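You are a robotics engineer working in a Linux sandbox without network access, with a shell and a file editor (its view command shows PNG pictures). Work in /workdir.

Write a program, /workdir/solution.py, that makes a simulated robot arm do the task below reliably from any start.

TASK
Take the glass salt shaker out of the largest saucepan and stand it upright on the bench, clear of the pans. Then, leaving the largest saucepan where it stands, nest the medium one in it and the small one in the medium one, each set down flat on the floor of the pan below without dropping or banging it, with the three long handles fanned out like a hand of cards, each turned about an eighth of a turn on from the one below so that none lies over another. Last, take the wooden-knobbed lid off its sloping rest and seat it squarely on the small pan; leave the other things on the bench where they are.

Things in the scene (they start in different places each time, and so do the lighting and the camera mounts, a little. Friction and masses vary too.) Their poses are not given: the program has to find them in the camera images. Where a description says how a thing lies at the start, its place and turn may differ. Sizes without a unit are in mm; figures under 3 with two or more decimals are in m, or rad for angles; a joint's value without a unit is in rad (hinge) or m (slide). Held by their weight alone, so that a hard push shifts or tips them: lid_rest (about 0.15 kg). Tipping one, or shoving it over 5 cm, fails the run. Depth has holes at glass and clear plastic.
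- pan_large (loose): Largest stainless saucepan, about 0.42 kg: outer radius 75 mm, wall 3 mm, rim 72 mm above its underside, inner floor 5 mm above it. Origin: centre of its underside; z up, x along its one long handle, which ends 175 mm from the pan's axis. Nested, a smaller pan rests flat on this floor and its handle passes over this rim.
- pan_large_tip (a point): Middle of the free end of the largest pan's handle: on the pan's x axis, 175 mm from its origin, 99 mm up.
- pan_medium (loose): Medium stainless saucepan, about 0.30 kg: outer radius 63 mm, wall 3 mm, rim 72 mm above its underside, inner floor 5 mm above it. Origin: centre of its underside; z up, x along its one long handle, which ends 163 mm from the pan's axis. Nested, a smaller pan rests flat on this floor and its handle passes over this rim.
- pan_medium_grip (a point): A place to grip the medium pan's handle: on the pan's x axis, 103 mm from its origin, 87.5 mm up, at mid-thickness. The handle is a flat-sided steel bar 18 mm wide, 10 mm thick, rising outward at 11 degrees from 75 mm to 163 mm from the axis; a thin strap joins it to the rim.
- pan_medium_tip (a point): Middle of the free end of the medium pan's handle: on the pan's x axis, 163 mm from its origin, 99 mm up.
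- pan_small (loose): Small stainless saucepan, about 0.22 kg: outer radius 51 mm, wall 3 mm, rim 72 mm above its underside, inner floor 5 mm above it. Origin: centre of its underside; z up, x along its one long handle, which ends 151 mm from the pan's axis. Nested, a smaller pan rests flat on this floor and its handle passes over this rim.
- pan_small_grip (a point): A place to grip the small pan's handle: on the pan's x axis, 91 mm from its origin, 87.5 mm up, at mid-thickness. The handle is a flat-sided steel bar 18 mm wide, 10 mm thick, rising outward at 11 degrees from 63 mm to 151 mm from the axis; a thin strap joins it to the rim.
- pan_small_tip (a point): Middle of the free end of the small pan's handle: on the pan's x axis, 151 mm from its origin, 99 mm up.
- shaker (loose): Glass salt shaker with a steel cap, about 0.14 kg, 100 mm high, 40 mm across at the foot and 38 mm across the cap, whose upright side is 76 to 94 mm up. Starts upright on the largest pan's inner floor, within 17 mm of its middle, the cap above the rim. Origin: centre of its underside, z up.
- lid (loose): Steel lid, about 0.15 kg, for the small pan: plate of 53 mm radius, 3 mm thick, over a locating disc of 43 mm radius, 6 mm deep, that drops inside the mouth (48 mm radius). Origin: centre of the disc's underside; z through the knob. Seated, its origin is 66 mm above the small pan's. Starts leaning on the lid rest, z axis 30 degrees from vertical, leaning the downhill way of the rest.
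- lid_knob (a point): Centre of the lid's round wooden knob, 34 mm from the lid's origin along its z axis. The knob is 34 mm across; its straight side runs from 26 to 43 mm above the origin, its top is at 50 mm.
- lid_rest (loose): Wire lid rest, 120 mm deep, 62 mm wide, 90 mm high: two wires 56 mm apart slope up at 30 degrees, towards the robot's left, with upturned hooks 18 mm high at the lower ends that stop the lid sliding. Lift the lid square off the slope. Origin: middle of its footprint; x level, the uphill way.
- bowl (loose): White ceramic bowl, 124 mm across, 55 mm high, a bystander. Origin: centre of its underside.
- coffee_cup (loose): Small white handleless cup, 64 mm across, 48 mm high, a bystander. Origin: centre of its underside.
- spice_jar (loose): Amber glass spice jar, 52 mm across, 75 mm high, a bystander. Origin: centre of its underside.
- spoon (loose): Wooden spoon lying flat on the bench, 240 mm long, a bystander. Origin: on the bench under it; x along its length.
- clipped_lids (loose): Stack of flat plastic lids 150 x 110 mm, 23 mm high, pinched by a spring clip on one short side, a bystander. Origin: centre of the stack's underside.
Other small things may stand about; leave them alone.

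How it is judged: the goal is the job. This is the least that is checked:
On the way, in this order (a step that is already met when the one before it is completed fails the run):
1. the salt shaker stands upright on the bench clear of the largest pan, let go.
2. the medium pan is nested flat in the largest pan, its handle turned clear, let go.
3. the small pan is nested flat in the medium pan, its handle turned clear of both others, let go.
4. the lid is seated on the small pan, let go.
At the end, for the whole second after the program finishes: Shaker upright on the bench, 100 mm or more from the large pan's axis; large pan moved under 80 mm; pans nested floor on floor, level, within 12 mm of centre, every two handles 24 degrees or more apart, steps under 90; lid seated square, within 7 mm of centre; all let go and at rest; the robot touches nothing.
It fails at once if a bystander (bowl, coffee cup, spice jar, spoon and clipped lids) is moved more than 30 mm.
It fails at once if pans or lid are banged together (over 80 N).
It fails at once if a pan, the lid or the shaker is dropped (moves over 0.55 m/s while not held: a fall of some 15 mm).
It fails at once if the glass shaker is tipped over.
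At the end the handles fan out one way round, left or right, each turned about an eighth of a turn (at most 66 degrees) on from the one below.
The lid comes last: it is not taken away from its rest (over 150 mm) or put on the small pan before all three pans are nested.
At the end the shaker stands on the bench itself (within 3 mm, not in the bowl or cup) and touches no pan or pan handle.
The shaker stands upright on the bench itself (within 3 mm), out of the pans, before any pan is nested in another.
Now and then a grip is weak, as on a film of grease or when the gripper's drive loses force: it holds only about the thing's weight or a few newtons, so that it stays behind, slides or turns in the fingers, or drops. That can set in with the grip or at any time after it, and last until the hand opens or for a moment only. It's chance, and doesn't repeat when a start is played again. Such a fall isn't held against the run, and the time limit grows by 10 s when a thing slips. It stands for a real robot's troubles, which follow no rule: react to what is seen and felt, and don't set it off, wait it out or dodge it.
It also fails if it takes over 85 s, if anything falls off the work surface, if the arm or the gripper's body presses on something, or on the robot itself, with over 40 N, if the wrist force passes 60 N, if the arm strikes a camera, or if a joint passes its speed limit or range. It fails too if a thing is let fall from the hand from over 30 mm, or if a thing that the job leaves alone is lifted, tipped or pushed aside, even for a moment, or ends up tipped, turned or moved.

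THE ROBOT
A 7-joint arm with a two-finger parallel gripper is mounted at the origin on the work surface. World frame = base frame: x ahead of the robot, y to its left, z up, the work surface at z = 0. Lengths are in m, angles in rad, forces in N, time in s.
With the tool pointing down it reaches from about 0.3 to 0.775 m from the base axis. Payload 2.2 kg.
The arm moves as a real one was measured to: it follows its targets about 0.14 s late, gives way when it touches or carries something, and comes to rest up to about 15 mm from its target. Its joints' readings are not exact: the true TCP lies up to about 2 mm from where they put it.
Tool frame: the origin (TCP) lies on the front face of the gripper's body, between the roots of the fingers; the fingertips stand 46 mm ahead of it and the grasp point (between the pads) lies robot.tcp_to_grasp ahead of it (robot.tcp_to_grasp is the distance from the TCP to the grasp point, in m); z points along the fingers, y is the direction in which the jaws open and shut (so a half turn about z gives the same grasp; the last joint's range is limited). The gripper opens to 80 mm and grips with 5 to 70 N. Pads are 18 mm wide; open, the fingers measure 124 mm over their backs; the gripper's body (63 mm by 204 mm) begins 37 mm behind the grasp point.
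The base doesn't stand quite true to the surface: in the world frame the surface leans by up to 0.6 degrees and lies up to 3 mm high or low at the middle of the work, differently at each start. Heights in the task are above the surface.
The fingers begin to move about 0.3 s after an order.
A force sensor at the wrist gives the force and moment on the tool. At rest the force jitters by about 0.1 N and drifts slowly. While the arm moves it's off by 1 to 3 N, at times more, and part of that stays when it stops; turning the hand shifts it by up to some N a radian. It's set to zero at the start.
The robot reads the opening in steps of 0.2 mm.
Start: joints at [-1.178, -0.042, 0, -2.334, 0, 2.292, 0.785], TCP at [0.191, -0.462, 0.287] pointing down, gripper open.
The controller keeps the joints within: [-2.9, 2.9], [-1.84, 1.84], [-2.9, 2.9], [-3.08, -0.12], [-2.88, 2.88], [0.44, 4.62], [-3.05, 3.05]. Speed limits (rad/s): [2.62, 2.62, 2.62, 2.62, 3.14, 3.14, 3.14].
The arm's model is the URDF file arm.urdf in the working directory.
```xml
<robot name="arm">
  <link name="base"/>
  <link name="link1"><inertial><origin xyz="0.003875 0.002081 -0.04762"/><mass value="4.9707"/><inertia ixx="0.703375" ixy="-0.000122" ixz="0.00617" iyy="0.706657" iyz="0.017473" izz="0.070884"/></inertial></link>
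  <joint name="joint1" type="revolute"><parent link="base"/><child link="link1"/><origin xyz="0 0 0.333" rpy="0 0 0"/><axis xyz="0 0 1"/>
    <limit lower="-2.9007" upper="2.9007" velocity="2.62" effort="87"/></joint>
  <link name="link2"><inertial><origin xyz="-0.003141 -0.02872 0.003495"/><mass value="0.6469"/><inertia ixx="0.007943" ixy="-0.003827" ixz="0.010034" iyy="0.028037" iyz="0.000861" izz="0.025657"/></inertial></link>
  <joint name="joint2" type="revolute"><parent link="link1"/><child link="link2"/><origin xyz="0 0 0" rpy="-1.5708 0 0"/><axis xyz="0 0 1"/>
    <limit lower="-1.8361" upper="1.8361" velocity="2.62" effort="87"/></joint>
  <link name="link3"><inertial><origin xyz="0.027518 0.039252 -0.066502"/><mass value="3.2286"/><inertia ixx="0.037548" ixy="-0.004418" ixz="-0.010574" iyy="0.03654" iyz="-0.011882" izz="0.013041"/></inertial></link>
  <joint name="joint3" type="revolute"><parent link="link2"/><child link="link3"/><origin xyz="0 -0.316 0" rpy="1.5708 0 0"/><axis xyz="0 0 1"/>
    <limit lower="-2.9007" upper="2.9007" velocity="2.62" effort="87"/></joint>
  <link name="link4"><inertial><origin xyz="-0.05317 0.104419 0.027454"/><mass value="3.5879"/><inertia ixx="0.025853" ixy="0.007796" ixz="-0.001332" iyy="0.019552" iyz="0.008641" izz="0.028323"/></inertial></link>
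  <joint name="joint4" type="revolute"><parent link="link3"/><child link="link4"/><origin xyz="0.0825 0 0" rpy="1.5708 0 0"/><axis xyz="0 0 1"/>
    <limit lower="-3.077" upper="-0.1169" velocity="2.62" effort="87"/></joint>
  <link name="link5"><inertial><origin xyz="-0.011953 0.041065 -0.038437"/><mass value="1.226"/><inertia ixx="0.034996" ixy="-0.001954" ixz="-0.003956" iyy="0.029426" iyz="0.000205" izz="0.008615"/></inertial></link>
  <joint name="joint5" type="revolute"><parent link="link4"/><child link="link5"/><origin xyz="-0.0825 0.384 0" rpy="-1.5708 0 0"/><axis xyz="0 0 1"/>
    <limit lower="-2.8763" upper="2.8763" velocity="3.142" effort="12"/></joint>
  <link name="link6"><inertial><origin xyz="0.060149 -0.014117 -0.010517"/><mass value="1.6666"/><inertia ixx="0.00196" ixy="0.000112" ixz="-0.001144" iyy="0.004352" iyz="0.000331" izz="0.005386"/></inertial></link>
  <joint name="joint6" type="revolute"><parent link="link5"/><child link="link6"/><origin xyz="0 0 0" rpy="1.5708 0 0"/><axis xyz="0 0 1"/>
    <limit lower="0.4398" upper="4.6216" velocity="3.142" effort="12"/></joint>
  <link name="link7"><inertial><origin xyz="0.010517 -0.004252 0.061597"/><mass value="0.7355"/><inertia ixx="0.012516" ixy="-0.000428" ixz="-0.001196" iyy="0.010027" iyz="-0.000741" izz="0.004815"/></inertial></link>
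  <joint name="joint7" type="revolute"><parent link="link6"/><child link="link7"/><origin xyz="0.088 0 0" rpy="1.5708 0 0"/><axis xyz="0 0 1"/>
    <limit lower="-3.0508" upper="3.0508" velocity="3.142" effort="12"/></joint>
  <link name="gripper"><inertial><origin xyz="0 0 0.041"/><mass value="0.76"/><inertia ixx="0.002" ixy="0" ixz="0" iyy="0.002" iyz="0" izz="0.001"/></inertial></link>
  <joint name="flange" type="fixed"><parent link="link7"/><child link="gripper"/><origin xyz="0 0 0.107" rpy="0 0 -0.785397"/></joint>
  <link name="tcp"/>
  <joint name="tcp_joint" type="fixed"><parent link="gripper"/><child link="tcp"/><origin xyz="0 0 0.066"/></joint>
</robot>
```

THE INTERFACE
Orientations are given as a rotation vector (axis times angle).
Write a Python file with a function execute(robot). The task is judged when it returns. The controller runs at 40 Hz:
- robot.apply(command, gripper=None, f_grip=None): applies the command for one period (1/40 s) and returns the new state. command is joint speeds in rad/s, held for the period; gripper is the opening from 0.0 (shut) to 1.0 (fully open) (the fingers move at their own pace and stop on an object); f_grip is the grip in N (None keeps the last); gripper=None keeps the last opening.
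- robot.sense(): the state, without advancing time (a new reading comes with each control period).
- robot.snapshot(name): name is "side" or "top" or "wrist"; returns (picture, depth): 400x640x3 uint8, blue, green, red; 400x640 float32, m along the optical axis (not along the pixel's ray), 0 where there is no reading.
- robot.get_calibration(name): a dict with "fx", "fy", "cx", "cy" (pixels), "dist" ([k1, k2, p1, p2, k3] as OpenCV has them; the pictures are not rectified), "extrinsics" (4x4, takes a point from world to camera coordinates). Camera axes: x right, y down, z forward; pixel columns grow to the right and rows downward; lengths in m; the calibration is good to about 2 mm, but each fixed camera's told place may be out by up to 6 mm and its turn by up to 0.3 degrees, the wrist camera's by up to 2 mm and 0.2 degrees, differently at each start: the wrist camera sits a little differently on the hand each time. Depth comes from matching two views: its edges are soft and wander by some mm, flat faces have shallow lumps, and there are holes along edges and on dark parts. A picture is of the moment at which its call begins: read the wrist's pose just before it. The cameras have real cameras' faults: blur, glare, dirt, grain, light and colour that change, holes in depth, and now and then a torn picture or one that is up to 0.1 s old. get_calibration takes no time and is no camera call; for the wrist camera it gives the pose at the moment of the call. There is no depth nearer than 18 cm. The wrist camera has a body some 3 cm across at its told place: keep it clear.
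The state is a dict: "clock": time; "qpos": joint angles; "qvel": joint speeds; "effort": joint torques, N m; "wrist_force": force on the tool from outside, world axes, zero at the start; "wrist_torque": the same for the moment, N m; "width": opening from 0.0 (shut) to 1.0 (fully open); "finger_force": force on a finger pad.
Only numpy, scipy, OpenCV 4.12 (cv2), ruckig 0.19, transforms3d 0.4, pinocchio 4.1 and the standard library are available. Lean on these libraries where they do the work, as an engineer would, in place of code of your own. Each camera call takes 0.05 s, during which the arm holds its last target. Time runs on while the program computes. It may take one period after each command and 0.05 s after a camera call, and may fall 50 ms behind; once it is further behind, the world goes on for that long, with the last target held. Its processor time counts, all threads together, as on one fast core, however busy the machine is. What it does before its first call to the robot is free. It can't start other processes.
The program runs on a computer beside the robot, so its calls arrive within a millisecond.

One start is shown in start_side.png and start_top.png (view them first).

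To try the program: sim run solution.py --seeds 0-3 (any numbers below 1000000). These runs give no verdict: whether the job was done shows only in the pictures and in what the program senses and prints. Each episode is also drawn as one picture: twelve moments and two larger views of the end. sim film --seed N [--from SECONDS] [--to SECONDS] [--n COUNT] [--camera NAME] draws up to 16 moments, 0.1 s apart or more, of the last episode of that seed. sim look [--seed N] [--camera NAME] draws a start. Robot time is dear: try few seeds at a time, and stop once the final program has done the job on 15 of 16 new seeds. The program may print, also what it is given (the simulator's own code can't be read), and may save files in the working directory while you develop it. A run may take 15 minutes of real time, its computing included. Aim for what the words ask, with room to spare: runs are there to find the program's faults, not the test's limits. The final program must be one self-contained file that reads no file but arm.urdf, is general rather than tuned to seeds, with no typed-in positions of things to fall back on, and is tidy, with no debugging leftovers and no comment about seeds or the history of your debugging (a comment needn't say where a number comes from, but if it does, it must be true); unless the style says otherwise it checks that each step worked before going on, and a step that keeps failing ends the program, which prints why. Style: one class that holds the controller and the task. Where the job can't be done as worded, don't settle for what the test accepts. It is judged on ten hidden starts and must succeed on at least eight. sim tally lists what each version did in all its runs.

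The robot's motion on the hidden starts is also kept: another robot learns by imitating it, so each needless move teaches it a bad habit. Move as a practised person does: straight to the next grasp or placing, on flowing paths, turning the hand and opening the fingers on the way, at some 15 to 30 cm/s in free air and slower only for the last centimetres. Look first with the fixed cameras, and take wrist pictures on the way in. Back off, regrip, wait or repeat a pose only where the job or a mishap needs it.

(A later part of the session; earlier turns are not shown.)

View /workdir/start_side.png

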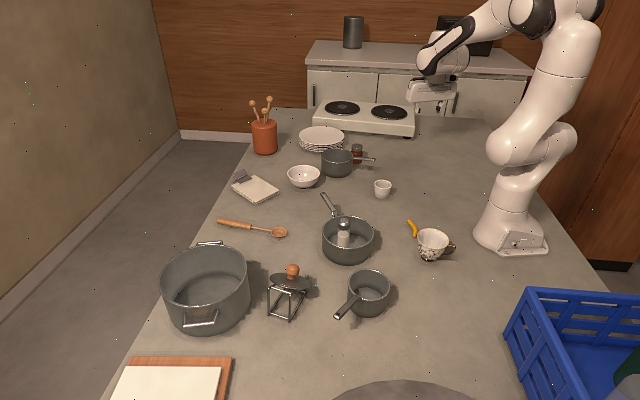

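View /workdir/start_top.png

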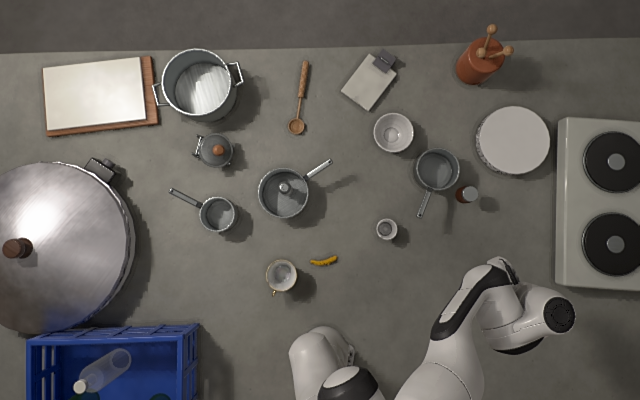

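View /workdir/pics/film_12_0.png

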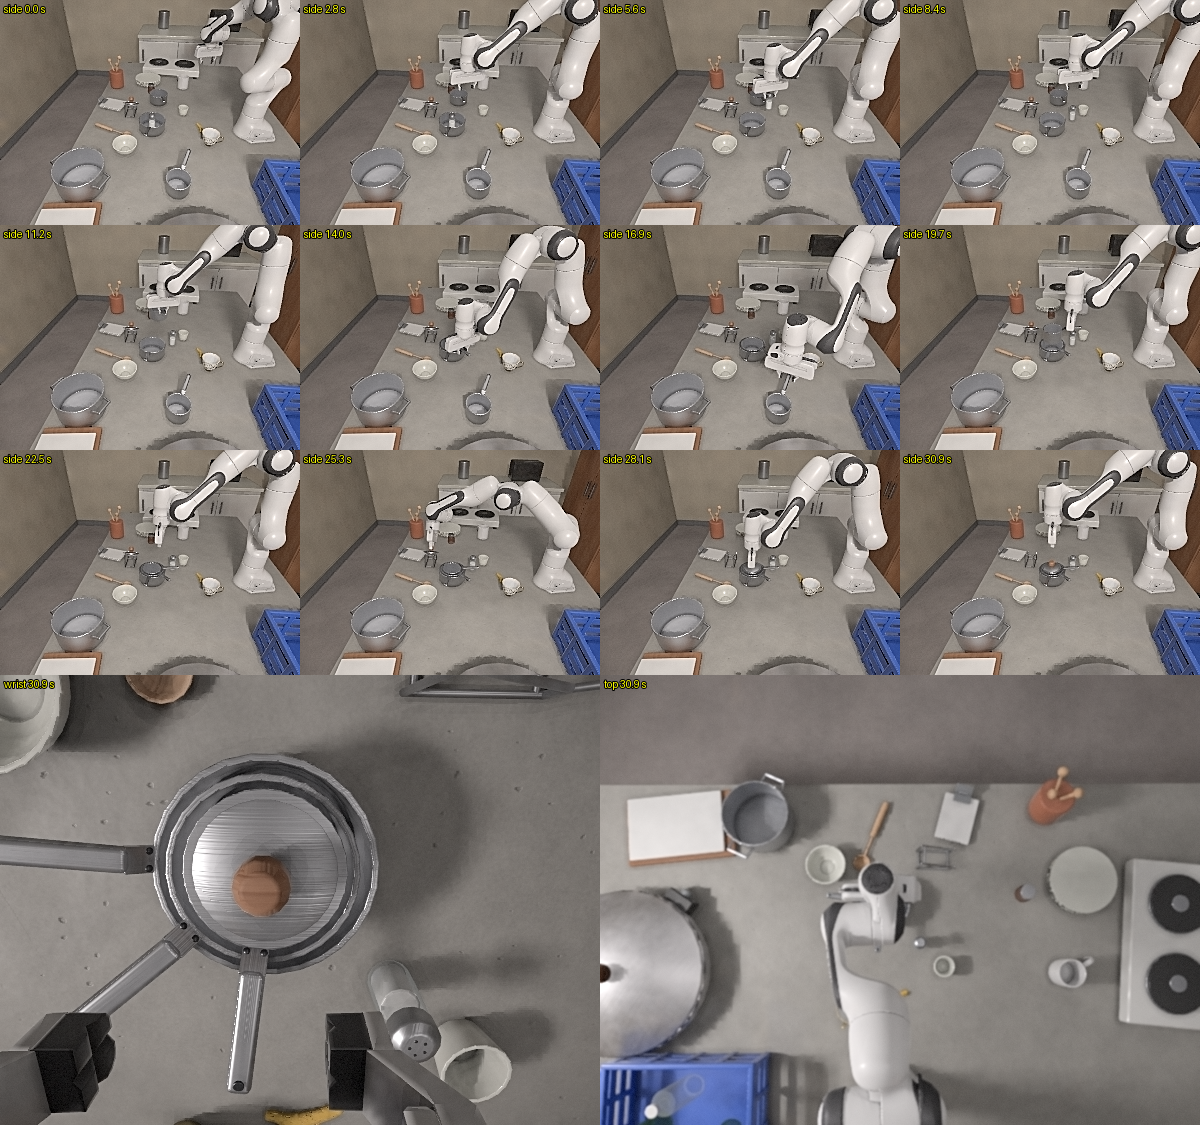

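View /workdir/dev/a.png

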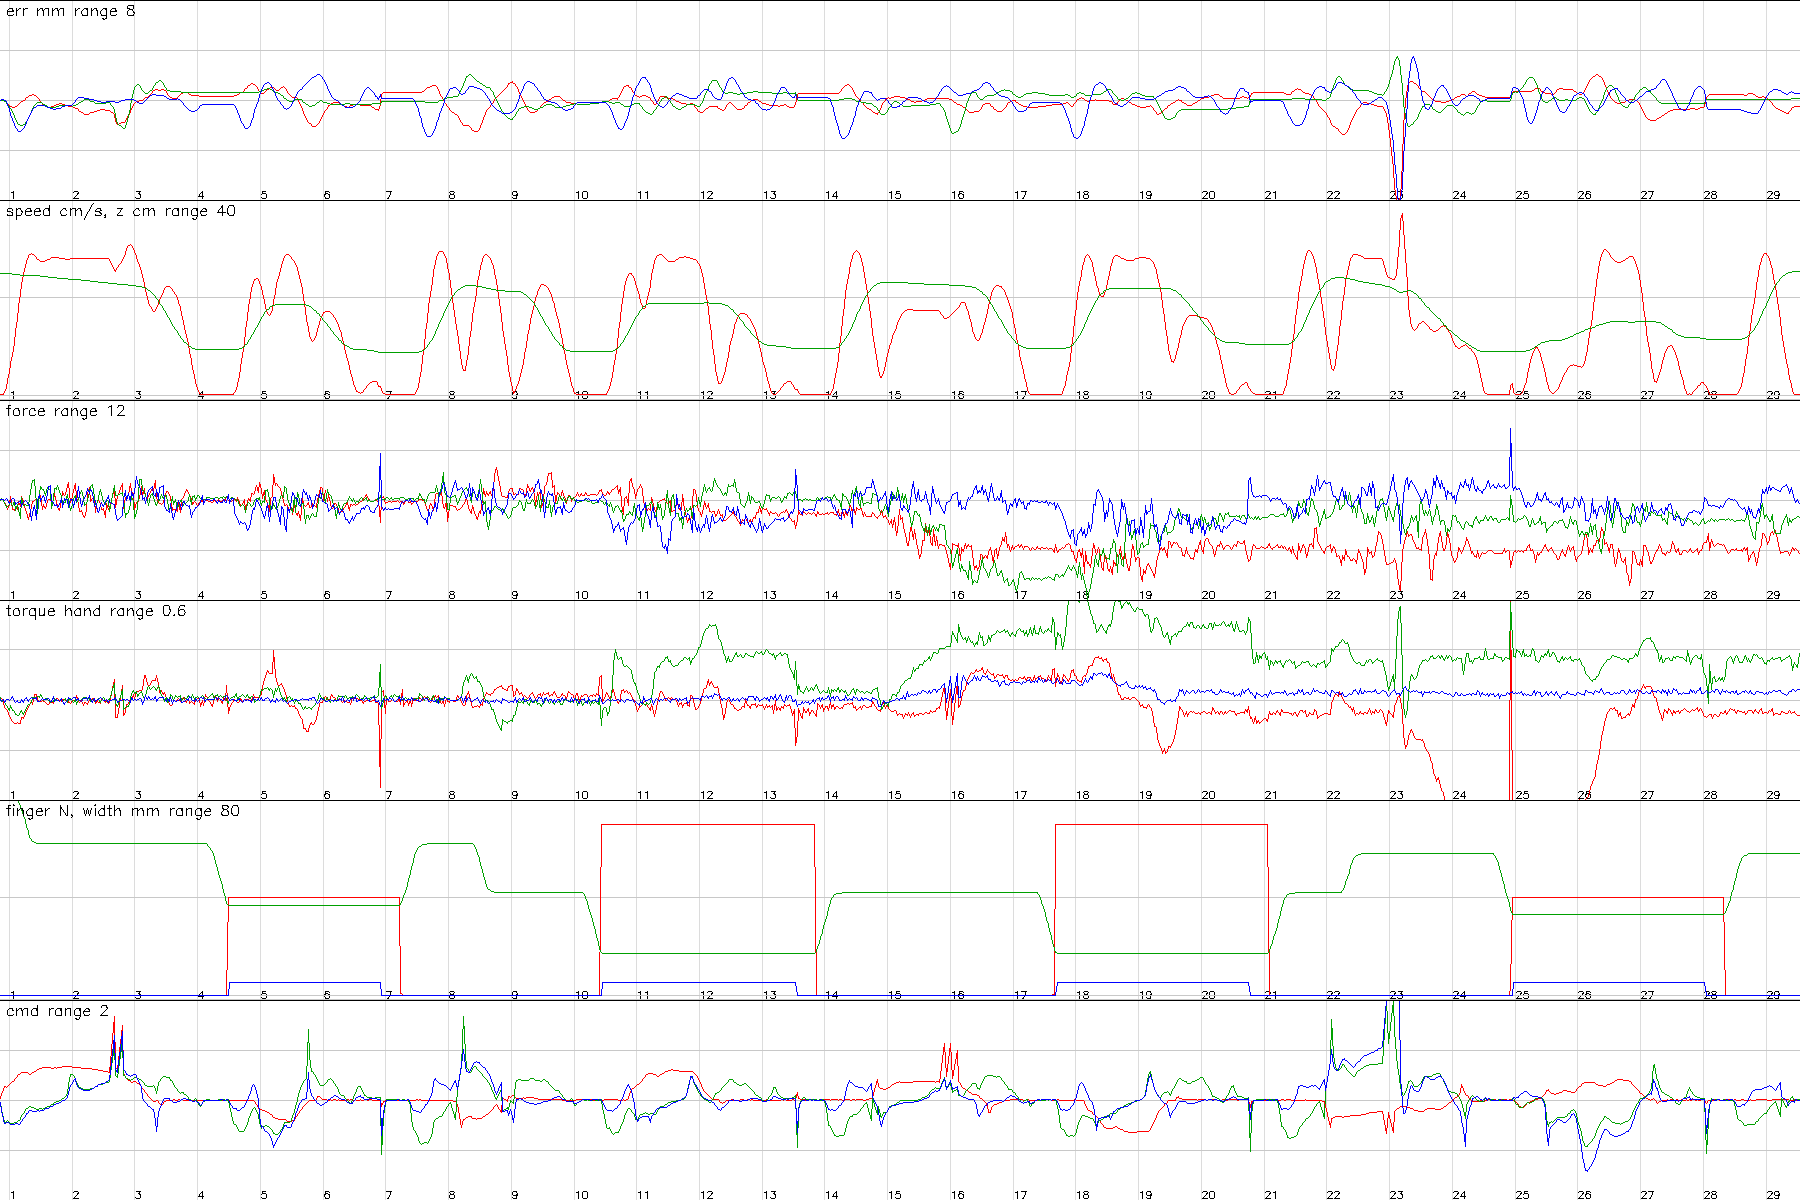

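```bash
cd /workdir; cat > dev/tq.py <<'E'
import sys; sys.path.insert(0,'.')
from solution import *
from armsim import Fake
import pickle
np.set_printoptions(precision=3,suppress=True,linewidth=200)
c=PanNester(Fake()); ims=[]
for k in sys.argv[1:]:
    log=pickle.load(open(f'runs/r{k}.pkl','rb'))['log']
    t=np.array([s['clock'] for s in log]); R=np.array([c.kinematics(s['qpos'])[1] for s in log])
    V=np.array([c.jacobian(s['qpos'],c.flange)@s['qvel'] for s in log]); A=np.vstack([np.zeros(6),np.diff(V,axis=0)/np.diff(t)[:,None]])
    loc=lambda X:np.einsum('ni,nij->nj',X,R)
    T=loc(np.array([s['wrist_torque'] for s in log])); F=loc(np.array([s['wrist_force'] for s in log])); a=loc(A[:,:3]); al=loc(A[:,3:])
    free=np.array([s['finger_force']==0 for s in log])&(R[:,2,2]>.999); yaw=np.unwrap(np.arctan2(R[:,1,0],R[:,0,0])); q7=np.array([s['qpos'][6] for s in log])
    one=np.ones(len(t)); X=np.c_[a[:,0],np.roll(a[:,0],1),al[:,1],F[:,0],one,np.cos(yaw),np.sin(yaw),q7,q7*np.cos(yaw),q7*np.sin(yaw)]
    w=np.linalg.lstsq(X[free],T[free,1])[0]; print(w,(T[:,1]-X@w)[free].std())
    im=np.full((400,1800,3),255,'u1'); x=t/t[-1]*1799; im[::50]=200
    for y,col in ((T[:,1]-X[:,:3]@w[:3],(0,0,255)),(T[:,1]-X@w,(255,0,0)),(np.array([s['finger_force'] for s in log])/1000-.35,(0,0,0))): cv2.polylines(im,[np.int32(np.c_[x,200-y*500])],False,col)
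    ims.append(im)
cv2.imwrite('dev/a.png',np.vstack(ims))
E
python3 dev/tq.py 0
```

View /workdir/dev/a.png

```text
[ 0.175 -0.031 -0.012 -0.001  0.17   0.056  0.221  0.01   0.006  0.001] 0.018011561818656
```

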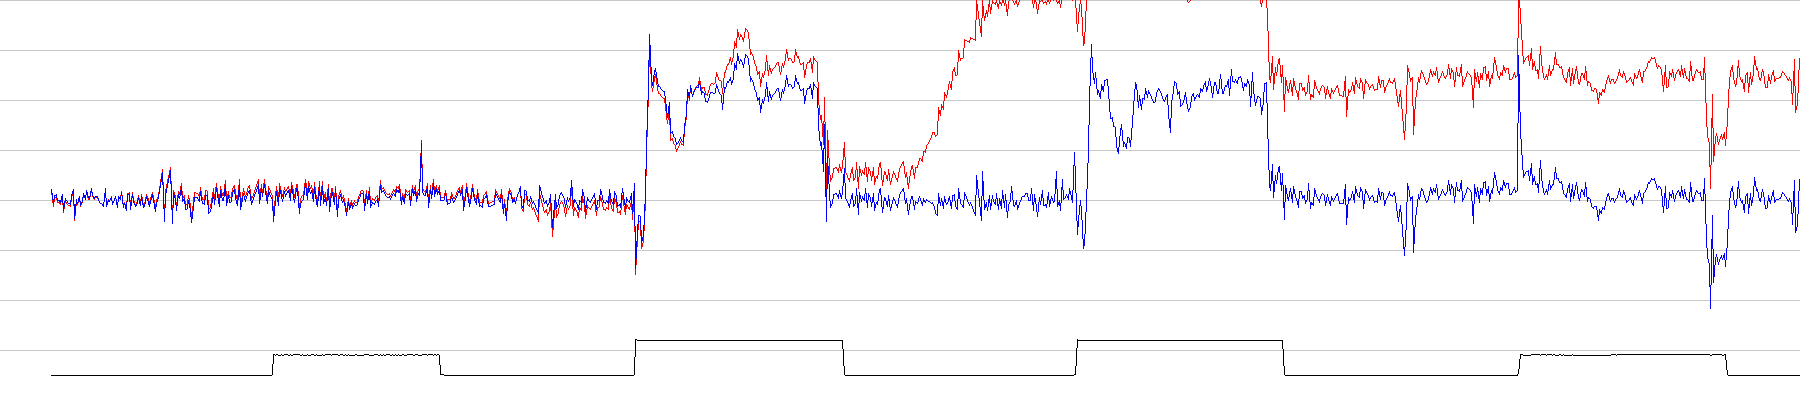

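```bash
cd /workdir; sim film --seed 0 --camera wrist --from 4.5 --to 27 --n 16
```

```text
picture: /workdir/pics/part_0_0.png
```

View /workdir/pics/part_0_0.png

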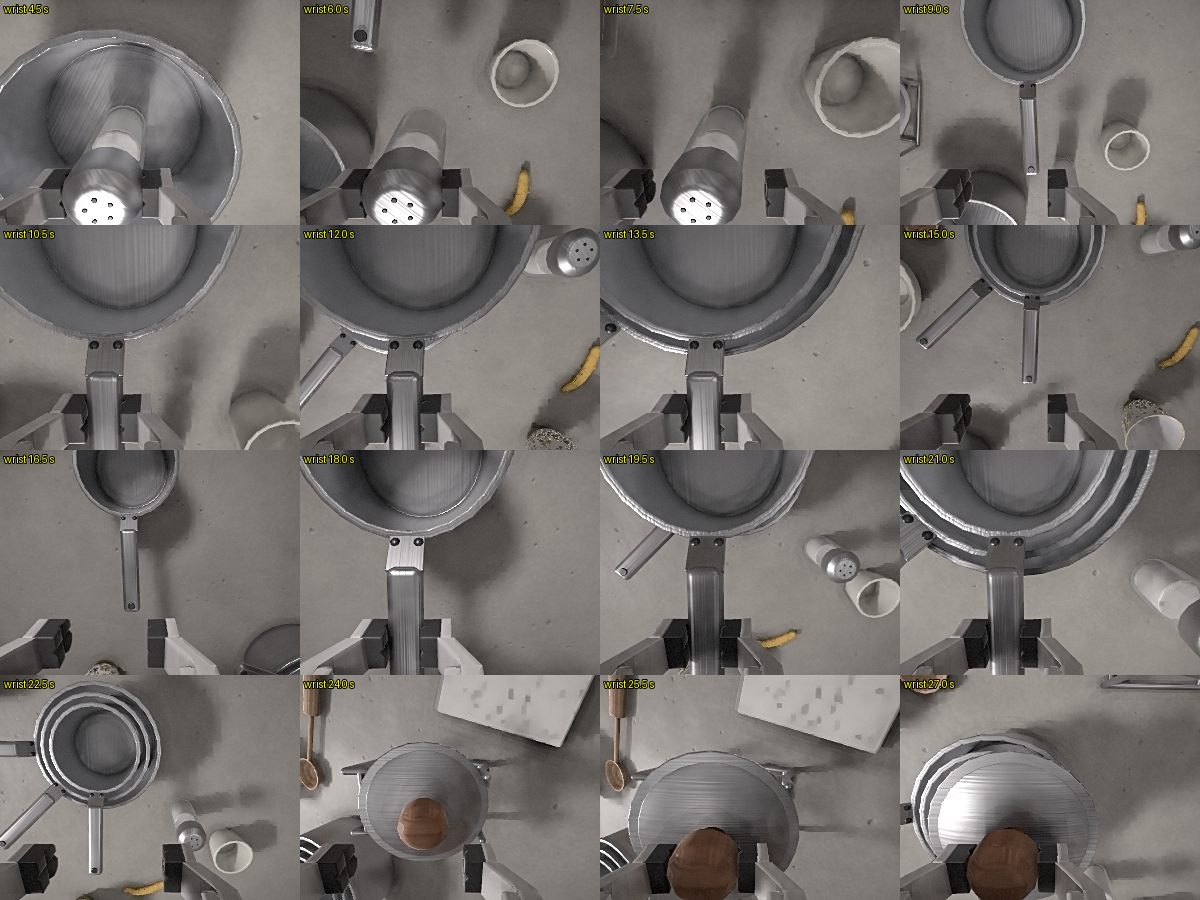

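```bash
cd /workdir; python3 - <<'E'
s=open('solution.py').read()
def rep(a,b,n=1):
    global s
    assert s.count(a)>=1,a
    s=s.replace(a,b)
def between(a,b,new):
    global s
    i=s.index(a); j=s.index(b,i); s=s[:i]+new+s[j:]

rep("from dataclasses import","from collections import deque\nfrom dataclasses import")
rep("TURN_SPEED, TURN_ACCELERATION = 1.5, 4.0","TURN_SPEED, TURN_ACCELERATION, JOINT_SPEED = 1.5, 4.0, 1.0")
rep("SERVO_DELAY = 0.04\n","SERVO_DELAY = 0.04\nHAND_MOMENT = 0.15  # N m read at the wrist for each m/s^2 that the hand is swung sideways\n")
rep("MAX_TRIES = 4","PRESS = 12  # N: the most that a thing is pushed down with\nMAX_TRIES = 4")
rep('''    """A step went wrong and may be tried again."""
''','''    """A step went wrong and may be tried again."""

    def __init__(self, thing, what):
        super().__init__(f"the {thing.name} {what}")
        self.thing = thing
''')
rep('''        self.held = self.hold = None
        self.load = 0.0
''','''        self.held = self.hold = self.picked_at = None
        self.load = 0.0
        self.flange_velocity = np.zeros(3)
        self.lifts = deque([0.0], maxlen=12)      # recent upward forces on the hand
        self.moments = deque([0.0], maxlen=12)    # recent moments about the jaws' axis
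        self.empty_moment = self.pan_moment = None
''')
rep('''        self.last_view = None
''','''        self.aligned = False
''')
between("    def go(self","    def destination",'''    def timing(self, start, end, pace):
        """A jerk-limited profile from 0 to 1 for the straight move from start to end."""
        change = end - start
        length = max(np.linalg.norm(change[:3]), 1e-4)
        turn = max(abs(change[3]), 2 * np.linalg.norm(change[4:]), 1e-4)
        joints = [self.joints_at(start + share * change) for share in np.linspace(0, 1, 6)]
        swing = max(5 * np.abs(np.diff(joints, axis=0))[:, :6].max(), 1e-4)
        return self.profile(min(pace[0] / length, TURN_SPEED / turn, JOINT_SPEED / swing),
                            min(pace[1] / length, TURN_ACCELERATION / turn))

    @staticmethod
    def profile(speed, acceleration, initial_speed=0.0):
        request, profile = ruckig.InputParameter(1), ruckig.Trajectory(1)
        request.current_position, request.target_position = [0.0], [1.0]
        request.current_velocity, request.max_velocity = [initial_speed], [speed]
        request.max_acceleration, request.max_jerk = [acceleration], [6 * acceleration]
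        ruckig.Ruckig(1).calculate(request, profile)
        return profile

    def go(self, pose, pace=TRAVEL):
        """Start a leg to `pose`. Legs add up, so overlapping ones round the corner."""
        start = self.destination()
        self.legs.append((None, self.timing(start, pose, pace), pose - start))

''')
between("    def reachable(","    def timing",'''    def joints_at(self, pose):
        bearing = np.arctan2(pose[1], pose[0])
        guess = np.array([bearing, 0.3, 0, -2.0, 0, 2.3, bearing + np.pi / 4 - pose[3]])
        return self.joints_for(pose, guess, steps=6)

    def reachable(self, pose):
        q = self.joints_at(pose)
        return bool(np.linalg.norm(self.kinematics(q)[0] - pose[:3]) < 0.001 and q[3] < -0.7
                    and np.all(q > self.model.lowerPositionLimit + 0.15)
                    and np.all(q < self.model.upperPositionLimit - 0.15))

''')
rep('''    def tick(self):
        """One control period: set the servo's target so that the hand keeps to its plan."""
''','''    def brake(self):
        """Drop the remaining legs and come smoothly to a stop."""
        here = self.planned()
        velocity = (self.planned(0.01) - here) / 0.01
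        self.rest = here
        self.legs = [(self.state["clock"], self.profile(8.0, 100.0, 8.0), velocity / 8.0)]
        self.until(lambda: not self.legs)

    def tick(self, lead=0.0):
        """One control period: set the servo's target so that the hand keeps to its plan.
        `lead` sets the target that many seconds further on."""
''')
rep('''        command = np.clip((soon + self.offset - self.target) / DT, -limit, limit)
        self.target = self.target + command * DT
        self.state = self.robot.apply(command, self.opening / MAX_OPENING, self.grip_force)
''','''        command = np.clip((soon + lead * velocity + self.offset - self.target) / DT, -limit, limit)
        self.target = self.target + command * DT
        self.state = self.robot.apply(command, self.opening / MAX_OPENING, self.grip_force)

        axes = self.kinematics(q)[1].T
        self.flange_velocity = J[:3] @ self.state["qvel"]
        swing = axes[0] @ (self.flange_velocity - J[:3] @ speed) / DT
        self.moments.append(axes[1] @ self.state["wrist_torque"]
                            - (HAND_MOMENT + 0.016 * self.load) * swing)
        self.lifts.append(self.state["wrist_force"][2])
''')
rep("        self.flange_velocity = np.zeros(3)\n","")
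rep('''        self.flange_velocity = J[:3] @ self.state["qvel"]
        swing = axes[0] @ (self.flange_velocity - J[:3] @ speed) / DT
''','''        swing = axes[0] @ J[:3] @ (self.state["qvel"] - speed) / DT
''')
between("    def until(","    # ------------------------------------------------------------------ perception",'''    def until(self, done, watch=None, timeout=10.0):
        """Keep moving until done(), calling watch() each period; returns whether it came in time."""
        deadline = self.state["clock"] + timeout
        while not done():
            if self.state["clock"] > deadline:
                return False
            self.tick()
            if watch:
                watch()
        return True

''')
rep('''        camera = self.camera_pose("wrist")
        depth = self.robot''','''        self.tick(lead=DT)  # the target stands still during the call
        camera = self.camera_pose("wrist")
        depth = self.robot''')

# survey
rep('''            score, thing.pose = self.detect(thing, heights)
            if score < 0.2:
                raise Failure(f"can't find the {thing.name}")
''','''            score, thing.pose = self.detect(thing, heights)
            if score < 0.2:
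                raise Mishap(thing, "can't be found")
''')
between("        # Flat things hardly","    def detect",'''        known = np.zeros(MAP_SHAPE, bool)
        for thing in self.things:
            known[self.cells_of(self.to_world(thing.pose, thing.points)[:, :2])] = True
        known = ndimage.binary_dilation(known, iterations=3)
        heights[known] = 0
        self.clutter = np.vstack([
            np.insert(np.argwhere(heights[::2, ::2] > z - 0.005) * 2 * CELL + MAP_CORNER, 2, z, axis=1)
            for z in np.arange(0.025, 0.23, 0.01)])

        # Flat things hardly show in depth, but differ from the bench in hue.
        hue = colours / (colours.sum(axis=1, keepdims=True) + 30)
        hue -= hue.mean(axis=1, keepdims=True)
        tinted = np.linalg.norm(hue - np.median(hue, axis=0), axis=1) > 0.06
        self.busy = ~(heights < 0.015)
        self.busy[self.cells_of(points[tinted, :2])] = True
        self.busy |= self.footprint(self.lid, self.lid.pose)  # the rest is under it

    def footprint(self, thing, pose):
        """The map cells that a thing at `pose` covers."""
        mask = np.zeros(MAP_SHAPE, bool)
        mask[self.cells_of(self.to_world(pose, thing.points)[:, :2])] = True
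        return mask

    def footprints(self, things, grow=1):
        masks = [self.footprint(thing, thing.pose) for thing in things]
        return ndimage.binary_dilation(np.any(masks, axis=0), iterations=grow)

''')
between("        known = np.zeros(MAP_SHAPE, bool)","        self.clutter = np.vstack","        heights[self.footprints(self.things, grow=3)] = 0\n")
between("            places = places_where((heights > 0.09)","        return max(matches",'''            places = places_where((heights > 0.09) & (heights < 0.135))
            crown = ndimage.median_filter(np.nan_to_num(heights), 3)[self.cells_of(places)]
            plate = np.insert(np.vstack([circle(0.030, 12), circle(0.044)]), 2, 0.011, axis=1)
            knob = np.insert(circle(0.008, 6), 2, 0.049, axis=1)
            for downhill in np.radians(np.arange(-135, -44, 15)) if len(places) else []:
                leaning = np.r_[0, 0, 0, 0, LID_LEAN * -np.sin(downhill), LID_LEAN * np.cos(downhill)]
                centre = self.to_world(leaning, knob).mean(axis=0)
                top, ring = (self.to_world(leaning, part) - centre for part in (knob, plate))
                ring = ring[np.linalg.norm(ring[:, :2], axis=1) > 0.023]
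                score = np.prod([share(places, part[:, :2], crown[:, None] + part[:, 2])
                                 for part in (top, ring)], axis=0)
                best = score.argmax()
                matches.append((score[best], pose_at(places[best] - centre[:2],
                                                     crown[best] - centre[2], 0, leaning[4:])))
''')
between("        def share(places","        def places_where",'''        def share(places, offsets, expected):
            """For each place, the share of the offsets at about their expected heights."""
            seen = heights[self.cells_of(places[:, None] + offsets)]
            return np.mean((np.abs(seen - expected) < 0.012) + 0.5 * np.isnan(seen), axis=1)

''')
# fit returns score
rep('''        """Refine a thing's pose on a wrist view (point-to-plane ICP); None if it isn't there."""''','''        """Refine a thing's pose on a wrist view (point-to-plane ICP).
        Returns (support, pose); the support is 0 if the thing isn't there."""''')
rep("            if len(local) < 60:\n                return None","            if len(local) < 60:\n                return 0, pose")
rep("        return pose if matched > 60 and missing < 0.25 * matched else None","        return (matched - 3 * missing if matched > 60 and missing < 0.25 * matched else 0), pose")
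between("        points = points[np.isfinite(gap)]","        # The yaw, and","        sample = points[np.isfinite(gap)]\n        sample = sample[::len(sample) // 900 + 1]\n\n")
between("        bar = points[(out > 0.016)","    def in_view",'''        bar = points[(out > 0.016) & (out < 0.095) & (np.abs(points[:, 2] - top) < 0.003)]
        turns = np.arctan2(bar[:, 1], bar[:, 0])
        beside = np.abs(self.wrap(turns[:, None] - turns)) < 0.2
        if not len(bar) or beside.sum(axis=1).max() < 20:
            return 0.0
        likeliest = np.argmax(beside.sum(axis=1) * (2 + np.cos(turns)))
        return turns[likeliest] + np.median(self.wrap(turns[beside[likeliest]] - turns[likeliest]))

''')
between("    def measure(","    # ------------------------------------------------------------------ planning",'''    def measure(self, things, pictures=5):
        """Fix poses from wrist pictures, moving on meanwhile. A picture may be late or torn, so
        two must agree. Returns the last view if they did for all the things, else None."""
        fits = {thing: [] for thing in things}
        for _ in range(pictures):
            view = self.wrist_view()
            for thing, earlier in list(fits.items()):
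                support, pose = self.fit(thing, thing.pose, view)
                self.tick()
                if not support:
                    continue
                marks = np.array([[0, 0, 0], thing.grips[0]])
                for other in earlier:
                    if np.abs(self.to_world(pose, marks) - self.to_world(other, marks)).max() < 0.002:
                        thing.pose = (pose + other) / 2
                        if np.linalg.norm(thing.pose[4:]) < LEVEL:
                            thing.pose[4:] = 0
                        del fits[thing]
                        break
                earlier.append(pose)
            if not fits:
                return view
        return None

    def align_maps(self, large_before, view):
        """Shift what the top camera found onto the wrist camera's better view of the large pan."""
        shift = self.large.pose[:3] - large_before[:3]
        self.bench[2] += self.above_bench(self.large.pose[:3])
        self.clutter += np.r_[shift[:2], self.large.pose[2]]
        for thing in (self.medium, self.small, self.lid):
            thing.pose[:3] += shift
        self.busy = ndimage.shift(self.busy, shift[:2] / CELL, order=0, mode="nearest")
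        self.busy |= (self.height_map(view[2]) > 0.006) & ~self.footprints(self.things, grow=5)
        self.aligned = True

    def search(self, thing, view):
        """Look for a thing, lying any way up to a steep tilt, among the points of a wrist view
        that nothing else accounts for. Returns whether it was found."""
        points = view[2][self.above_bench(view[2]) > 0.008]
        others = self.obstacles(thing, self.poses())
        points = points[np.isinf(others.query(points, distance_upper_bound=0.009)[0])]
        cells = self.cells_of(points[:, :2])
        stray = np.zeros(MAP_SHAPE, bool)
        stray[cells] = True
        labels = ndimage.label(ndimage.binary_dilation(stray, iterations=2))[0][cells]
        leans = [(0.0, 0.0)] + [lean * np.array([np.cos(way), np.sin(way)])
                                for lean in (0.4, 0.8) for way in np.radians(np.arange(0, 360, 45))]
        fits = [self.fit(thing, thing.pose, view)]
        for label in np.argsort(-np.bincount(labels))[:2]:
            if np.sum(labels == label) < 60:
                break
            middle = points[labels == label].mean(axis=0)
            for lean in leans[:1] if thing is self.shaker else leans:
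                pose = np.r_[0, 0, 0, thing.pose[3], lean]
                shown = thing.normals @ self.rotation(pose).T @ (view[0][:3, 3] - middle) > 0.08
                if thing is self.shaker:
                    shown &= thing.points[:, 2] > 0.09
                pose[:3] = middle - self.to_world(pose, thing.points[shown]).mean(axis=0)
                fits.append(self.fit(thing, self.fit(thing, pose, view)[1], view))
        support, pose = max(fits, key=lambda fit: fit[0])
        if support:
            thing.pose = pose
        return support > 0

''')
rep('''    def obstacles(self''','''    def poses(self):
        return {thing: thing.pose for thing in self.things}

    def obstacles(self''')
rep("{t: t.pose for t in self.things}","self.poses()")
rep("poses = {thing: thing.pose for thing in self.things}","poses = self.poses()")
rep('''        if self.fan is None:
            return False
''','')
between("    def unfinished","    def ways_to_move","")
rep("free_fan = self.fan is None or (todo[0] is self.medium and self.tries[self.medium] > 0)","free_fan = self.fan is None or (todo[0] is self.medium and self.tries[self.medium] > 0)")
s=s[:s.index("    def choose_shaker_spot")]+'''    def carried_outline(self, thing):
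        """The hand and the thing in it, in the hand's frame."""
        turn = np.r_[0, 0, 0, self.hold[1], 0, 0]
        return np.vstack([self.to_local(turn, thing.outline - self.hold[0]),
                          self.hand_outline(thing.width + FINGER_ROOM)])

    @staticmethod
    def room(mask):
        """Each map cell's distance from the cells of a mask."""
        return ndimage.distance_transform_edt(~mask) * CELL

    @staticmethod
    def distances_from(place):
        return np.linalg.norm(np.dstack(np.indices(MAP_SHAPE)) * CELL + MAP_CORNER - place[:2], axis=2)

    def free_spot(self, thing, yaw, cost):
        """The hand's pose for standing the held thing on bare bench where a cost map is least."""
        others = [other for other in self.things if other is not thing]
        taken = ndimage.binary_opening(self.busy, np.ones((2, 2))) | self.footprints(others)
        spare = self.room(taken) - thing.radius
        cost = cost + 8 * np.maximum(0.04 - spare, 0)
        from_base = self.distances_from(np.zeros(2))
        cost[(spare < 0.02) | (from_base < 0.35) | (from_base > 0.72)] = np.inf
        tree, outline = self.obstacles(thing, self.poses()), self.carried_outline(thing)
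        for index in np.argsort(cost, axis=None)[:min(np.isfinite(cost).sum(), 4000):8]:
            spot = np.array(np.unravel_index(index, MAP_SHAPE)) * CELL + MAP_CORNER
            hand = self.hand_for(np.r_[spot, self.bench @ [*spot, 1], yaw - self.hold[1], 0, 0], self.hold)
            if self.reachable(hand) and self.clearance(tree, outline, hand) > 0.015:
                return hand
        raise Failure(f"there is no free place on the bench for the {thing.name}")

    def shaker_cost(self, later):
        """A cost map for the shaker: on the way to the medium pan, and out of the later moves' way."""
        swept, nested = np.zeros(MAP_SHAPE, bool), np.zeros(MAP_SHAPE, bool)
        for pan, (hold, pick, place) in zip((self.medium, self.small), later):
            nested |= self.footprint(pan, self.thing_in(place, hold))
            for hand in np.linspace(pick, place, 12):
                swept |= self.footprint(pan, self.thing_in(hand, hold))
        from_large = self.distances_from(self.large.pose)
        cost = (1.5 * from_large + self.distances_from(later[0][1])
                + 4 * np.maximum(0.05 - self.room(swept), 0))
        cost[(from_large < 0.135) | (self.room(nested) < 0.06)
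             | (self.distances_from(self.lid.pose) < 0.14)] = np.inf
        return cost

'''+s[s.index("    def way_out"):]
rep("if start[4:].any() and thing is self.lid:","if start[4:].any():")
s=s[:s.index("    def carry_path")]+'''    def overlap(self, tree, outline, corner, paces):
        """For how many seconds the two legs of a corner (three poses) may run together."""
        first, second = (self.timing(a, b, pace) for a, b, pace in zip(corner, corner[1:], paces))
        for seconds in (0.8, 0.65, 0.5, 0.4):
            if seconds > 0.72 * min(first.duration, second.duration):
                continue
            curve = [corner[0] + (corner[1] - corner[0]) * first.at_time(first.duration - seconds + t)[0][0]
                     + (corner[2] - corner[1]) * second.at_time(t)[0][0]
                     for t in np.linspace(0, seconds, 7)]
            gaps = [self.clearance(tree, outline, pose, enough=0.013) for pose in curve]
            if min(gaps) >= min(gaps[0], gaps[-1]) - 0.001:
                return seconds
        return 0.3

    def carry_path(self, thing, start, end, outline):
        """The legs up and over to above `end`, as low as is clear, as (pose, pace, overlap)."""
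        tree = self.obstacles(thing, self.poses())
        way = self.way_out(thing, start, tree, outline)
        for height in max(way[-1][2], end[2] + 0.02) + np.arange(0.016, 0.16, 0.008):
            up, over = (np.r_[pose[:2], height, pose[3], end[4:]] for pose in (way[-1], end))
            if all(self.clearance(tree, outline, *span) > 0.018
                   for span in ((up,), (over,), (up, over))):
                break
        return ([(pose, CAREFUL, 0.25) for pose in way[1:]]
                + [(up, TRAVEL, self.overlap(tree, outline, (way[-1], up, over), (TRAVEL, TRAVEL))),
                   (over, TRAVEL, self.overlap(tree, outline, (up, over, end), (TRAVEL, CAREFUL)))])

    # ------------------------------------------------------------------ handling

    def gap(self):
        return self.state["width"] * MAX_OPENING

    def has_hold_of(self, thing):
        return abs(self.gap() - thing.width) < 0.005 and self.opening == 0

    def view_pose(self, hand):
        return np.r_[hand[:2], max(hand[2], 0.085) + VIEW_RISE, hand[3], 0, 0]

    def watch_grip(self):
        """Raise a Mishap if the thing in the air has left the fingers or is giving way in them."""
        thing = self.held
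        if not self.has_hold_of(thing):
            raise Mishap(thing, "slipped out of the fingers")
        if self.state["finger_force"] < 0.4 * thing.force:
            raise Mishap(thing, "was held too weakly")
        if not thing.has_handle or self.picked_at[4:].any():
            return
        # A pan held out by its handle twists the wrist; that goes when the pan swings down.
        moments = np.array(self.moments) * np.cos(self.hold[1])
        expected = 9.81 * thing.mass * 0.8 * self.hold[0][0]
        risen = self.planned()[2] - self.picked_at[2]
        if self.lifted_at is None and risen > 0.018:
            self.lifted_at = self.state["clock"]
            if moments[-3:].mean() - self.empty_moment * np.cos(self.hold[1]) < 0.4 * expected:
                raise Mishap(thing, "didn't come up with the hand")
        elif self.lifted_at is not None and np.median(moments[-7:-2]) - moments[-2:].max() > 0.55 * expected:
            raise Mishap(thing, "turned in the fingers")

    def pick(self, thing, hold):
        """Look at a thing on the way in, come down on it and start closing the fingers."""
        self.until(lambda: not self.legs or (self.time_left() < 0.95 and self.in_view(thing)))
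        large_before = self.large.pose
        view = self.measure([thing] if self.aligned else [self.large, thing])
        if view is None:
            raise Mishap(thing, "isn't where it was expected")
        if not self.aligned:
            self.align_maps(large_before, view)
        self.until(lambda: self.time_left() < 0.65)
        grasp = self.hand_for(thing.pose, hold)
        grasp[3] = self.destination()[3] + self.wrap(grasp[3] - self.destination()[3])
        if grasp[4:].any():
            self.go(grasp + np.r_[0.03 * self.rotation(grasp)[:, 2], 0, 0, 0])
            self.until(lambda: self.time_left() < 0.45)
        self.go(grasp, DESCENT)
        free = np.median(self.lifts)

        def watch():
            if self.lifts[-1] - free > PRESS:
                self.halt()
                raise Mishap(thing, "was in the fingers' way")

        self.until(lambda: self.time_left() < 0.3, watch)
        self.opening, self.grip_force = 0.0, thing.force
        self.until(lambda: not self.legs, watch)
        self.hold, self.picked_at, self.lifted_at = hold, grasp, None
        self.empty_moment = np.mean(list(self.moments)[-4:])

    def secure(self, thing):
        """Wait for the fingers to close on a thing; a weak grip is let go and taken again."""
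        for _ in range(MAX_TRIES):
            self.opening = 0.0
            firm = self.until(lambda: self.state["finger_force"] > 0.8 * thing.force, timeout=0.8)
            if not self.has_hold_of(thing):
                break
            if firm:
                self.held = thing
                return
            self.opening = thing.width + FINGER_ROOM
            self.until(lambda: self.gap() > thing.width + 0.005, timeout=1.0)
        raise Mishap(thing, "couldn't be gripped")

    def follow(self, path, watch):
        for pose, pace, overlap in path:
            self.go(pose, pace)
            self.until(lambda: self.time_left() < overlap, watch)

    def lower(self, thing, end, watch=None):
        """Lower the held thing towards `end` until it is felt to rest. One that has turned in
        the fingers touches early, and the bench or the pan below levels it again."""
        def resting():
            low = self.hand_pose()[2] < end[2] + 0.003
            return self.lifts[-1] - free > (9.81 * thing.mass + 1.5 if low else PRESS)

        def aloft():
            if watch and self.to_go() > 0.012:
                watch()

        free = np.median(self.lifts)
        self.go(end + 0.005 * UP, CAREFUL)
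        self.until(lambda: self.time_left() < 0.2 or resting(), aloft)
        if not resting():
            free = min(np.median(list(self.lifts)[-5:]), free + 2)
            self.go(end - 0.010 * UP, CREEP)
            self.until(lambda: not self.legs or resting())
        self.halt()

    def let_go(self, thing):
        """Start opening the fingers."""
        self.held = None
        self.opening = min(thing.width + FINGER_ROOM, MAX_OPENING)
        self.tick()

    def withdraw(self, thing):
        """Start rising from a thing once the fingers are off it."""
        self.until(lambda: self.gap() > thing.width + 0.006, timeout=1.5)
        self.go(self.view_pose(self.destination()) + 0.012 * UP)
        self.until(lambda: self.time_left() < 0.5)

    def transfer(self, thing, steps):
        """Pick a thing up and set it down where it belongs."""
        hold, _, place = steps[0]
        self.pick(thing, hold)
        if thing is self.shaker:
            end = self.free_spot(thing, place[3], self.shaker_cost(steps[1:]))
        else:
            goal = self.goal_of(thing, self.poses(), self.fan)
            turn = self.wrap(goal[3] + hold[1] - place[3]) if thing.has_handle else 0.0
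            goal[3] = place[3] + turn - hold[1]
            end = self.hand_for(goal, hold)
        path = self.carry_path(thing, self.picked_at, end, self.carried_outline(thing))
        self.secure(thing)
        self.follow(path, self.watch_grip)
        self.lower(thing, end, self.watch_grip)
        if thing.has_handle and self.rest[2] > end[2] + 0.008:
            raise Mishap(thing, f"wouldn't go into the {self.below[thing].name}")
        thing.pose = self.thing_in(end, hold)
        self.let_go(thing)

    def confirm(self, thing):
        """Look back, on the way out, at a thing just set down."""
        self.until(lambda: self.in_view(thing), timeout=0.5)
        if self.measure([thing]) is None or not self.in_place(thing):
            raise Mishap(thing, "isn't in its place")

    # ------------------------------------------------------------------ recovery

    def put_aside(self, thing):
        """Set down a thing that is badly held: where it came from, or on the nearest bare bench."""
        def watch():
            if not self.has_hold_of(thing):
                raise Mishap(thing, "slipped out of the fingers")

        here, end = self.destination(), self.picked_at
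        if np.linalg.norm((here - end)[:2]) < 0.03:
            self.go(np.r_[end[:2], here[2], end[3:]], CAREFUL)
            self.until(lambda: self.time_left() < 0.3, watch)
        else:
            end = self.free_spot(thing, here[3], self.distances_from(self.thing_in(here, self.hold)))
            outline = self.carried_outline(thing)
            if thing.has_handle:  # it may hang from the fingers
                droop = pin.exp3(np.array([0, SWING * np.cos(self.hold[1]), 0]))
                outline = np.vstack([outline, outline[:len(thing.outline)] @ droop.T])
            tree = self.obstacles(thing, self.poses())
            for rise in np.arange(0, 0.18, 0.015):
                up, over = (np.r_[pose[:2], here[2] + rise, end[3:]] for pose in (here, end))
                if self.clearance(tree, outline, up, over) > 0.01:
                    break
            self.follow([(up, CAREFUL, 0.3), (over, TRAVEL, 0.35)], watch)
        self.lower(thing, end, watch)

    def recover(self, thing):
        """After a mishap: empty the hand safely, and find the thing and the pan it goes in."""
        self.brake()
        if self.held:
            try:
                if self.has_hold_of(thing):
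                    self.put_aside(thing)
            except Mishap:
                self.brake()
            thing.pose = self.thing_in(self.destination(), self.hold)
            thing.pose[2] = self.bench @ [*thing.pose[:2], 1]
        self.let_go(thing)
        self.until(lambda: self.gap() > thing.width + 0.010, timeout=1.5)
        here = self.destination()
        self.go(np.r_[here[:2], max(here[2], 0.2), here[3], 0, 0])
        self.until(lambda: self.time_left() < 0.4)
        self.opening = MAX_OPENING
        for height in (0.28, 0.34, 0.40):
            above = np.r_[thing.pose[:2], height, here[3], 0, 0]
            above[3] = self.easy_yaw(above)
            while not self.reachable(above) and np.linalg.norm(above[:2]) > 0.5:
                above[:2] *= 0.97
            self.go(above)
            self.until(lambda: not self.legs)
            if self.search(thing, self.wrist_view()) and self.measure([thing]) is not None:
                break
        else:
            raise Failure(f"the {thing.name} is lost, or lies so that it can't be picked up")

        # The pans under it may have been nudged.
        stack = self.things[:self.things.index(self.below[thing]) + 1] if thing in self.below else []
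        if stack and self.in_view(stack[-1]):
            before = stack[-1].pose
            self.measure(stack[-1:], pictures=3)
            for pan in stack[:-1]:
                pan.pose[:2] += (stack[-1].pose - before)[:2]

    @staticmethod
    def easy_yaw(hand):
        """The nearest yaw that keeps the last joint well inside its range."""
        middle = np.arctan2(hand[1], hand[0]) + np.pi / 4
        return np.clip(hand[3], middle - 2.7, middle + 2.7)

    # ------------------------------------------------------------------ the task

    def run(self):
        for _ in range(MAX_TRIES):
            try:
                self.survey()
                break
            except Mishap as mishap:
                reason = mishap
        else:
            raise Failure(reason)

        todo, placed = [self.shaker, self.medium, self.small, self.lid], None
        while todo or placed:
            try:
                steps = self.plan(todo) if todo else None
                if placed:
                    self.withdraw(placed)
                if todo:
                    self.opening = todo[0].width + FINGER_ROOM
                    self.go(self.view_pose(steps[0][1]))
                if placed:
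                    self.confirm(placed)
                    placed = None
                if todo:
                    self.transfer(todo[0], steps)
                    placed = todo.pop(0)
            except Mishap as mishap:
                thing = mishap.thing
                self.tries[thing] += 1
                print(f"At {self.state['clock']:.1f} s {mishap}.")
                self.recover(thing)
                todo, placed = [other for other in todo if other is not thing], None
                if not self.in_place(thing):
                    if self.tries[thing] >= MAX_TRIES:
                        raise Failure(f"{mishap}, after {MAX_TRIES} tries") from None
                    todo.insert(0, thing)
        self.until(lambda: not self.legs)


def execute(robot):
    try:
        PanNester(robot).run()
    except Failure as reason:
        print(f"Stopped: {reason}.")
'''
rep("self.empty_moment = self.pan_moment = None","self.empty_moment = self.lifted_at = None")
rep("LID_LEAN =","SWING = np.radians(35)  # a pan swings down this far before its handle meets the gripper\nLID_LEAN =")
rep('''        end = start if end is None else end
        travel = np.linalg.norm(end[:3] - start[:3]) + 0.15 * abs(end[3] - start[3])
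        points = np.vstack([self.to_world(pose, outline)
                            for pose in np.linspace(start, end, int(travel / 0.018) + 2)])
''','''        end = start if end is None else end
        travel = np.linalg.norm(end[:3] - start[:3]) + 0.15 * abs(end[3] - start[3])
        points = np.vstack([self.to_world(pose, outline)
                            for pose in np.linspace(start, end, int(np.ceil(travel / 0.018)) + 1)])
''')
open('solution.py','w').write(s)

r=open('dev/rec.py').read()
r=r.replace("x=None if r is None else np.r_[r[:3]*1e3,np.degrees(r[3:])]","x=int(r[0]),np.r_[r[1][:3]*1e3,np.degrees(r[1][3:])]").replace("round(b*1e3)","b")
r=r.replace("elif n=='set_down': x=a[0].pose[:3]*1e3,(self.rest-a[1])[:3]*1e3","elif n=='lower': x=r,(self.rest-a[1])[:3]*1e3")
r=r.replace("choose_shaker_spot pick carry set_down withdraw recover relocate","free_spot pick secure follow lower withdraw recover search put_aside")
r=r.replace("g=g))","g=g,mom=o.moments[-1],hold=o.hold,lifted=o.lifted_at))")
r=r.replace("L['final']=","L['clutter']=o.clutter; L['busy']=o.busy; L['final']=")
open('dev/rec.py','w').write(r)
p=open('dev/plot.py').read()
p=p.replace("('torque hand',tq,.6)","('moment',np.array([[s['mom']] for s in log]),.8)")
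open('dev/plot.py','w').write(p)
E
cat > dev/t3.py <<'E'
import sys,time; sys.path.insert(0,'.')
from solution import *
from armsim import Fake
np.set_printoptions(precision=1,suppress=True,linewidth=200)
for k in range(10):
    r=Fake(k); r.apply=lambda *a:0; c=PanNester(r); c.survey(); H=c.height_map(c.top_view()[0])
    t=time.time(); todo=[c.shaker,c.medium,c.small,c.lid]; st=c.plan(todo); print(k,'plan',round(time.time()-t,2),np.degrees(c.fan),[round(float(c.detect(x,H)[0]),2) for x in c.things],c.lid.pose*1e3)
    for th,(hold,pick,place) in zip(todo,st):
        c.hold=hold; t=time.time()
        if th is c.shaker: place=c.free_spot(th,pick[3],c.shaker_cost(st[1:]))
        p=c.carry_path(th,pick,place,c.carried_outline(th)); print('  ',th.name,round(time.time()-t,2),[((x-pick)[:3]*1e3,b) for x,_,b in p]); th.pose=c.thing_in(place,hold)
r=Fake(); c=PanNester(r); c.go(np.array([.5,0,.2,0,0,0])); c.until(lambda:r.t>1); a=c.hand_pose(); t=r.t; c.brake(); print(r.t-t,(c.hand_pose()-a)*1e3, c.profile(8.,100.,8.).duration)
E
OMP_NUM_THREADS=1 python3 dev/t3.py | sed 's/array//g'
```

```text
0 plan 0.11 45.0 [0.67, 0.69, 0.69, 1.0, 0.9] [ 700.  -147.5   54.5    0.   523.6    0. ]
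   shaker 0.07 [(([ 0. ,  0. , 86.3]), 0.5), (([-128. ,  -96. ,   86.3]), 0.65)]
   medium pan 0.03 [(([ 0. ,  0. , 99.1]), 0.5), (([ -6.9, 291.3,  99.1]), 0.5)]
   small pan 0.04 [(([  0. ,   0. , 123.3]), 0.65), (([  71. , -290.4,  123.3]), 0.65)]
   lid 0.02 [(([  0. , -12.5,  21.7]), 0.25), (([  0. , -12.5,  67.9]), 0.8), (([-148. ,  184.5,   67.9]), 0.5)]
1 plan 0.11 45.0 [0.66, 0.71, 0.61, 1.0, 1.0] [603.8 273.2  62.7   0.  453.4 261.8]
   shaker 0.07 [(([ 0. ,  0. , 88.5]), 0.5), (([-240. ,  -16. ,   88.5]), 0.65)]
   medium pan 0.03 [(([ 0. ,  0. , 96.4]), 0.5), (([  80.6, -175.9,   96.4]), 0.5)]
   small pan 0.02 [(([  0. ,   0. , 100.6]), 0.5), (([123.3, 302.9, 100.6]), 0.5)]
   lid 0.03 [(([  6.2, -10.8,  21.7]), 0.25), (([  6.2, -10.8,  75.2]), 0.5), (([  -0.2, -238.5,   75.2]), 0.5)]
2 plan 0.11 -45.0 [0.53, 0.72, 0.69, 1.0, 1.0] [ 662.3  247.7   58.9    0.   505.8 -135.5]
   shaker 0.06 [(([ 0. ,  0. , 88.2]), 0.5), (([ 120. , -100. ,   88.2]), 0.65)]
   medium pan 0.04 [(([  0. ,   0. , 121.1]), 0.65), (([  6.1, 343.8, 121.1]), 0.65)]
   small pan 0.03 [(([  0. ,   0. , 103.9]), 0.5), (([  68.3, -356. ,  103.9]), 0.5)]
   lid 0.02 [(([ -3.2, -12.1,  21.7]), 0.25), (([ -3.2, -12.1,  56.2]), 0.8), (([ -85.9, -215.2,   56.2]), 0.5)]
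Traceback (most recent call last):
  File "/workdir/dev/t3.py", line 7, in <module>
    t=time.time(); todo=[c.shaker,c.medium,c.small,c.lid]; st=c.plan(todo); print(k,'plan',round(time.time()-t,2),np.degrees(c.fan),[round(float(c.detect(x,H)[0]),2) for x in c.things],c.lid.pose*1e3)
                                                              ~~~~~~^^^^^^
  File "/workdir/solution.py", line 733, in plan
    raise Failure(f"no grip within reach lets the job go on from the {todo[0].name}")
solution.Failure: no grip within reach lets the job go on from the shaker
```

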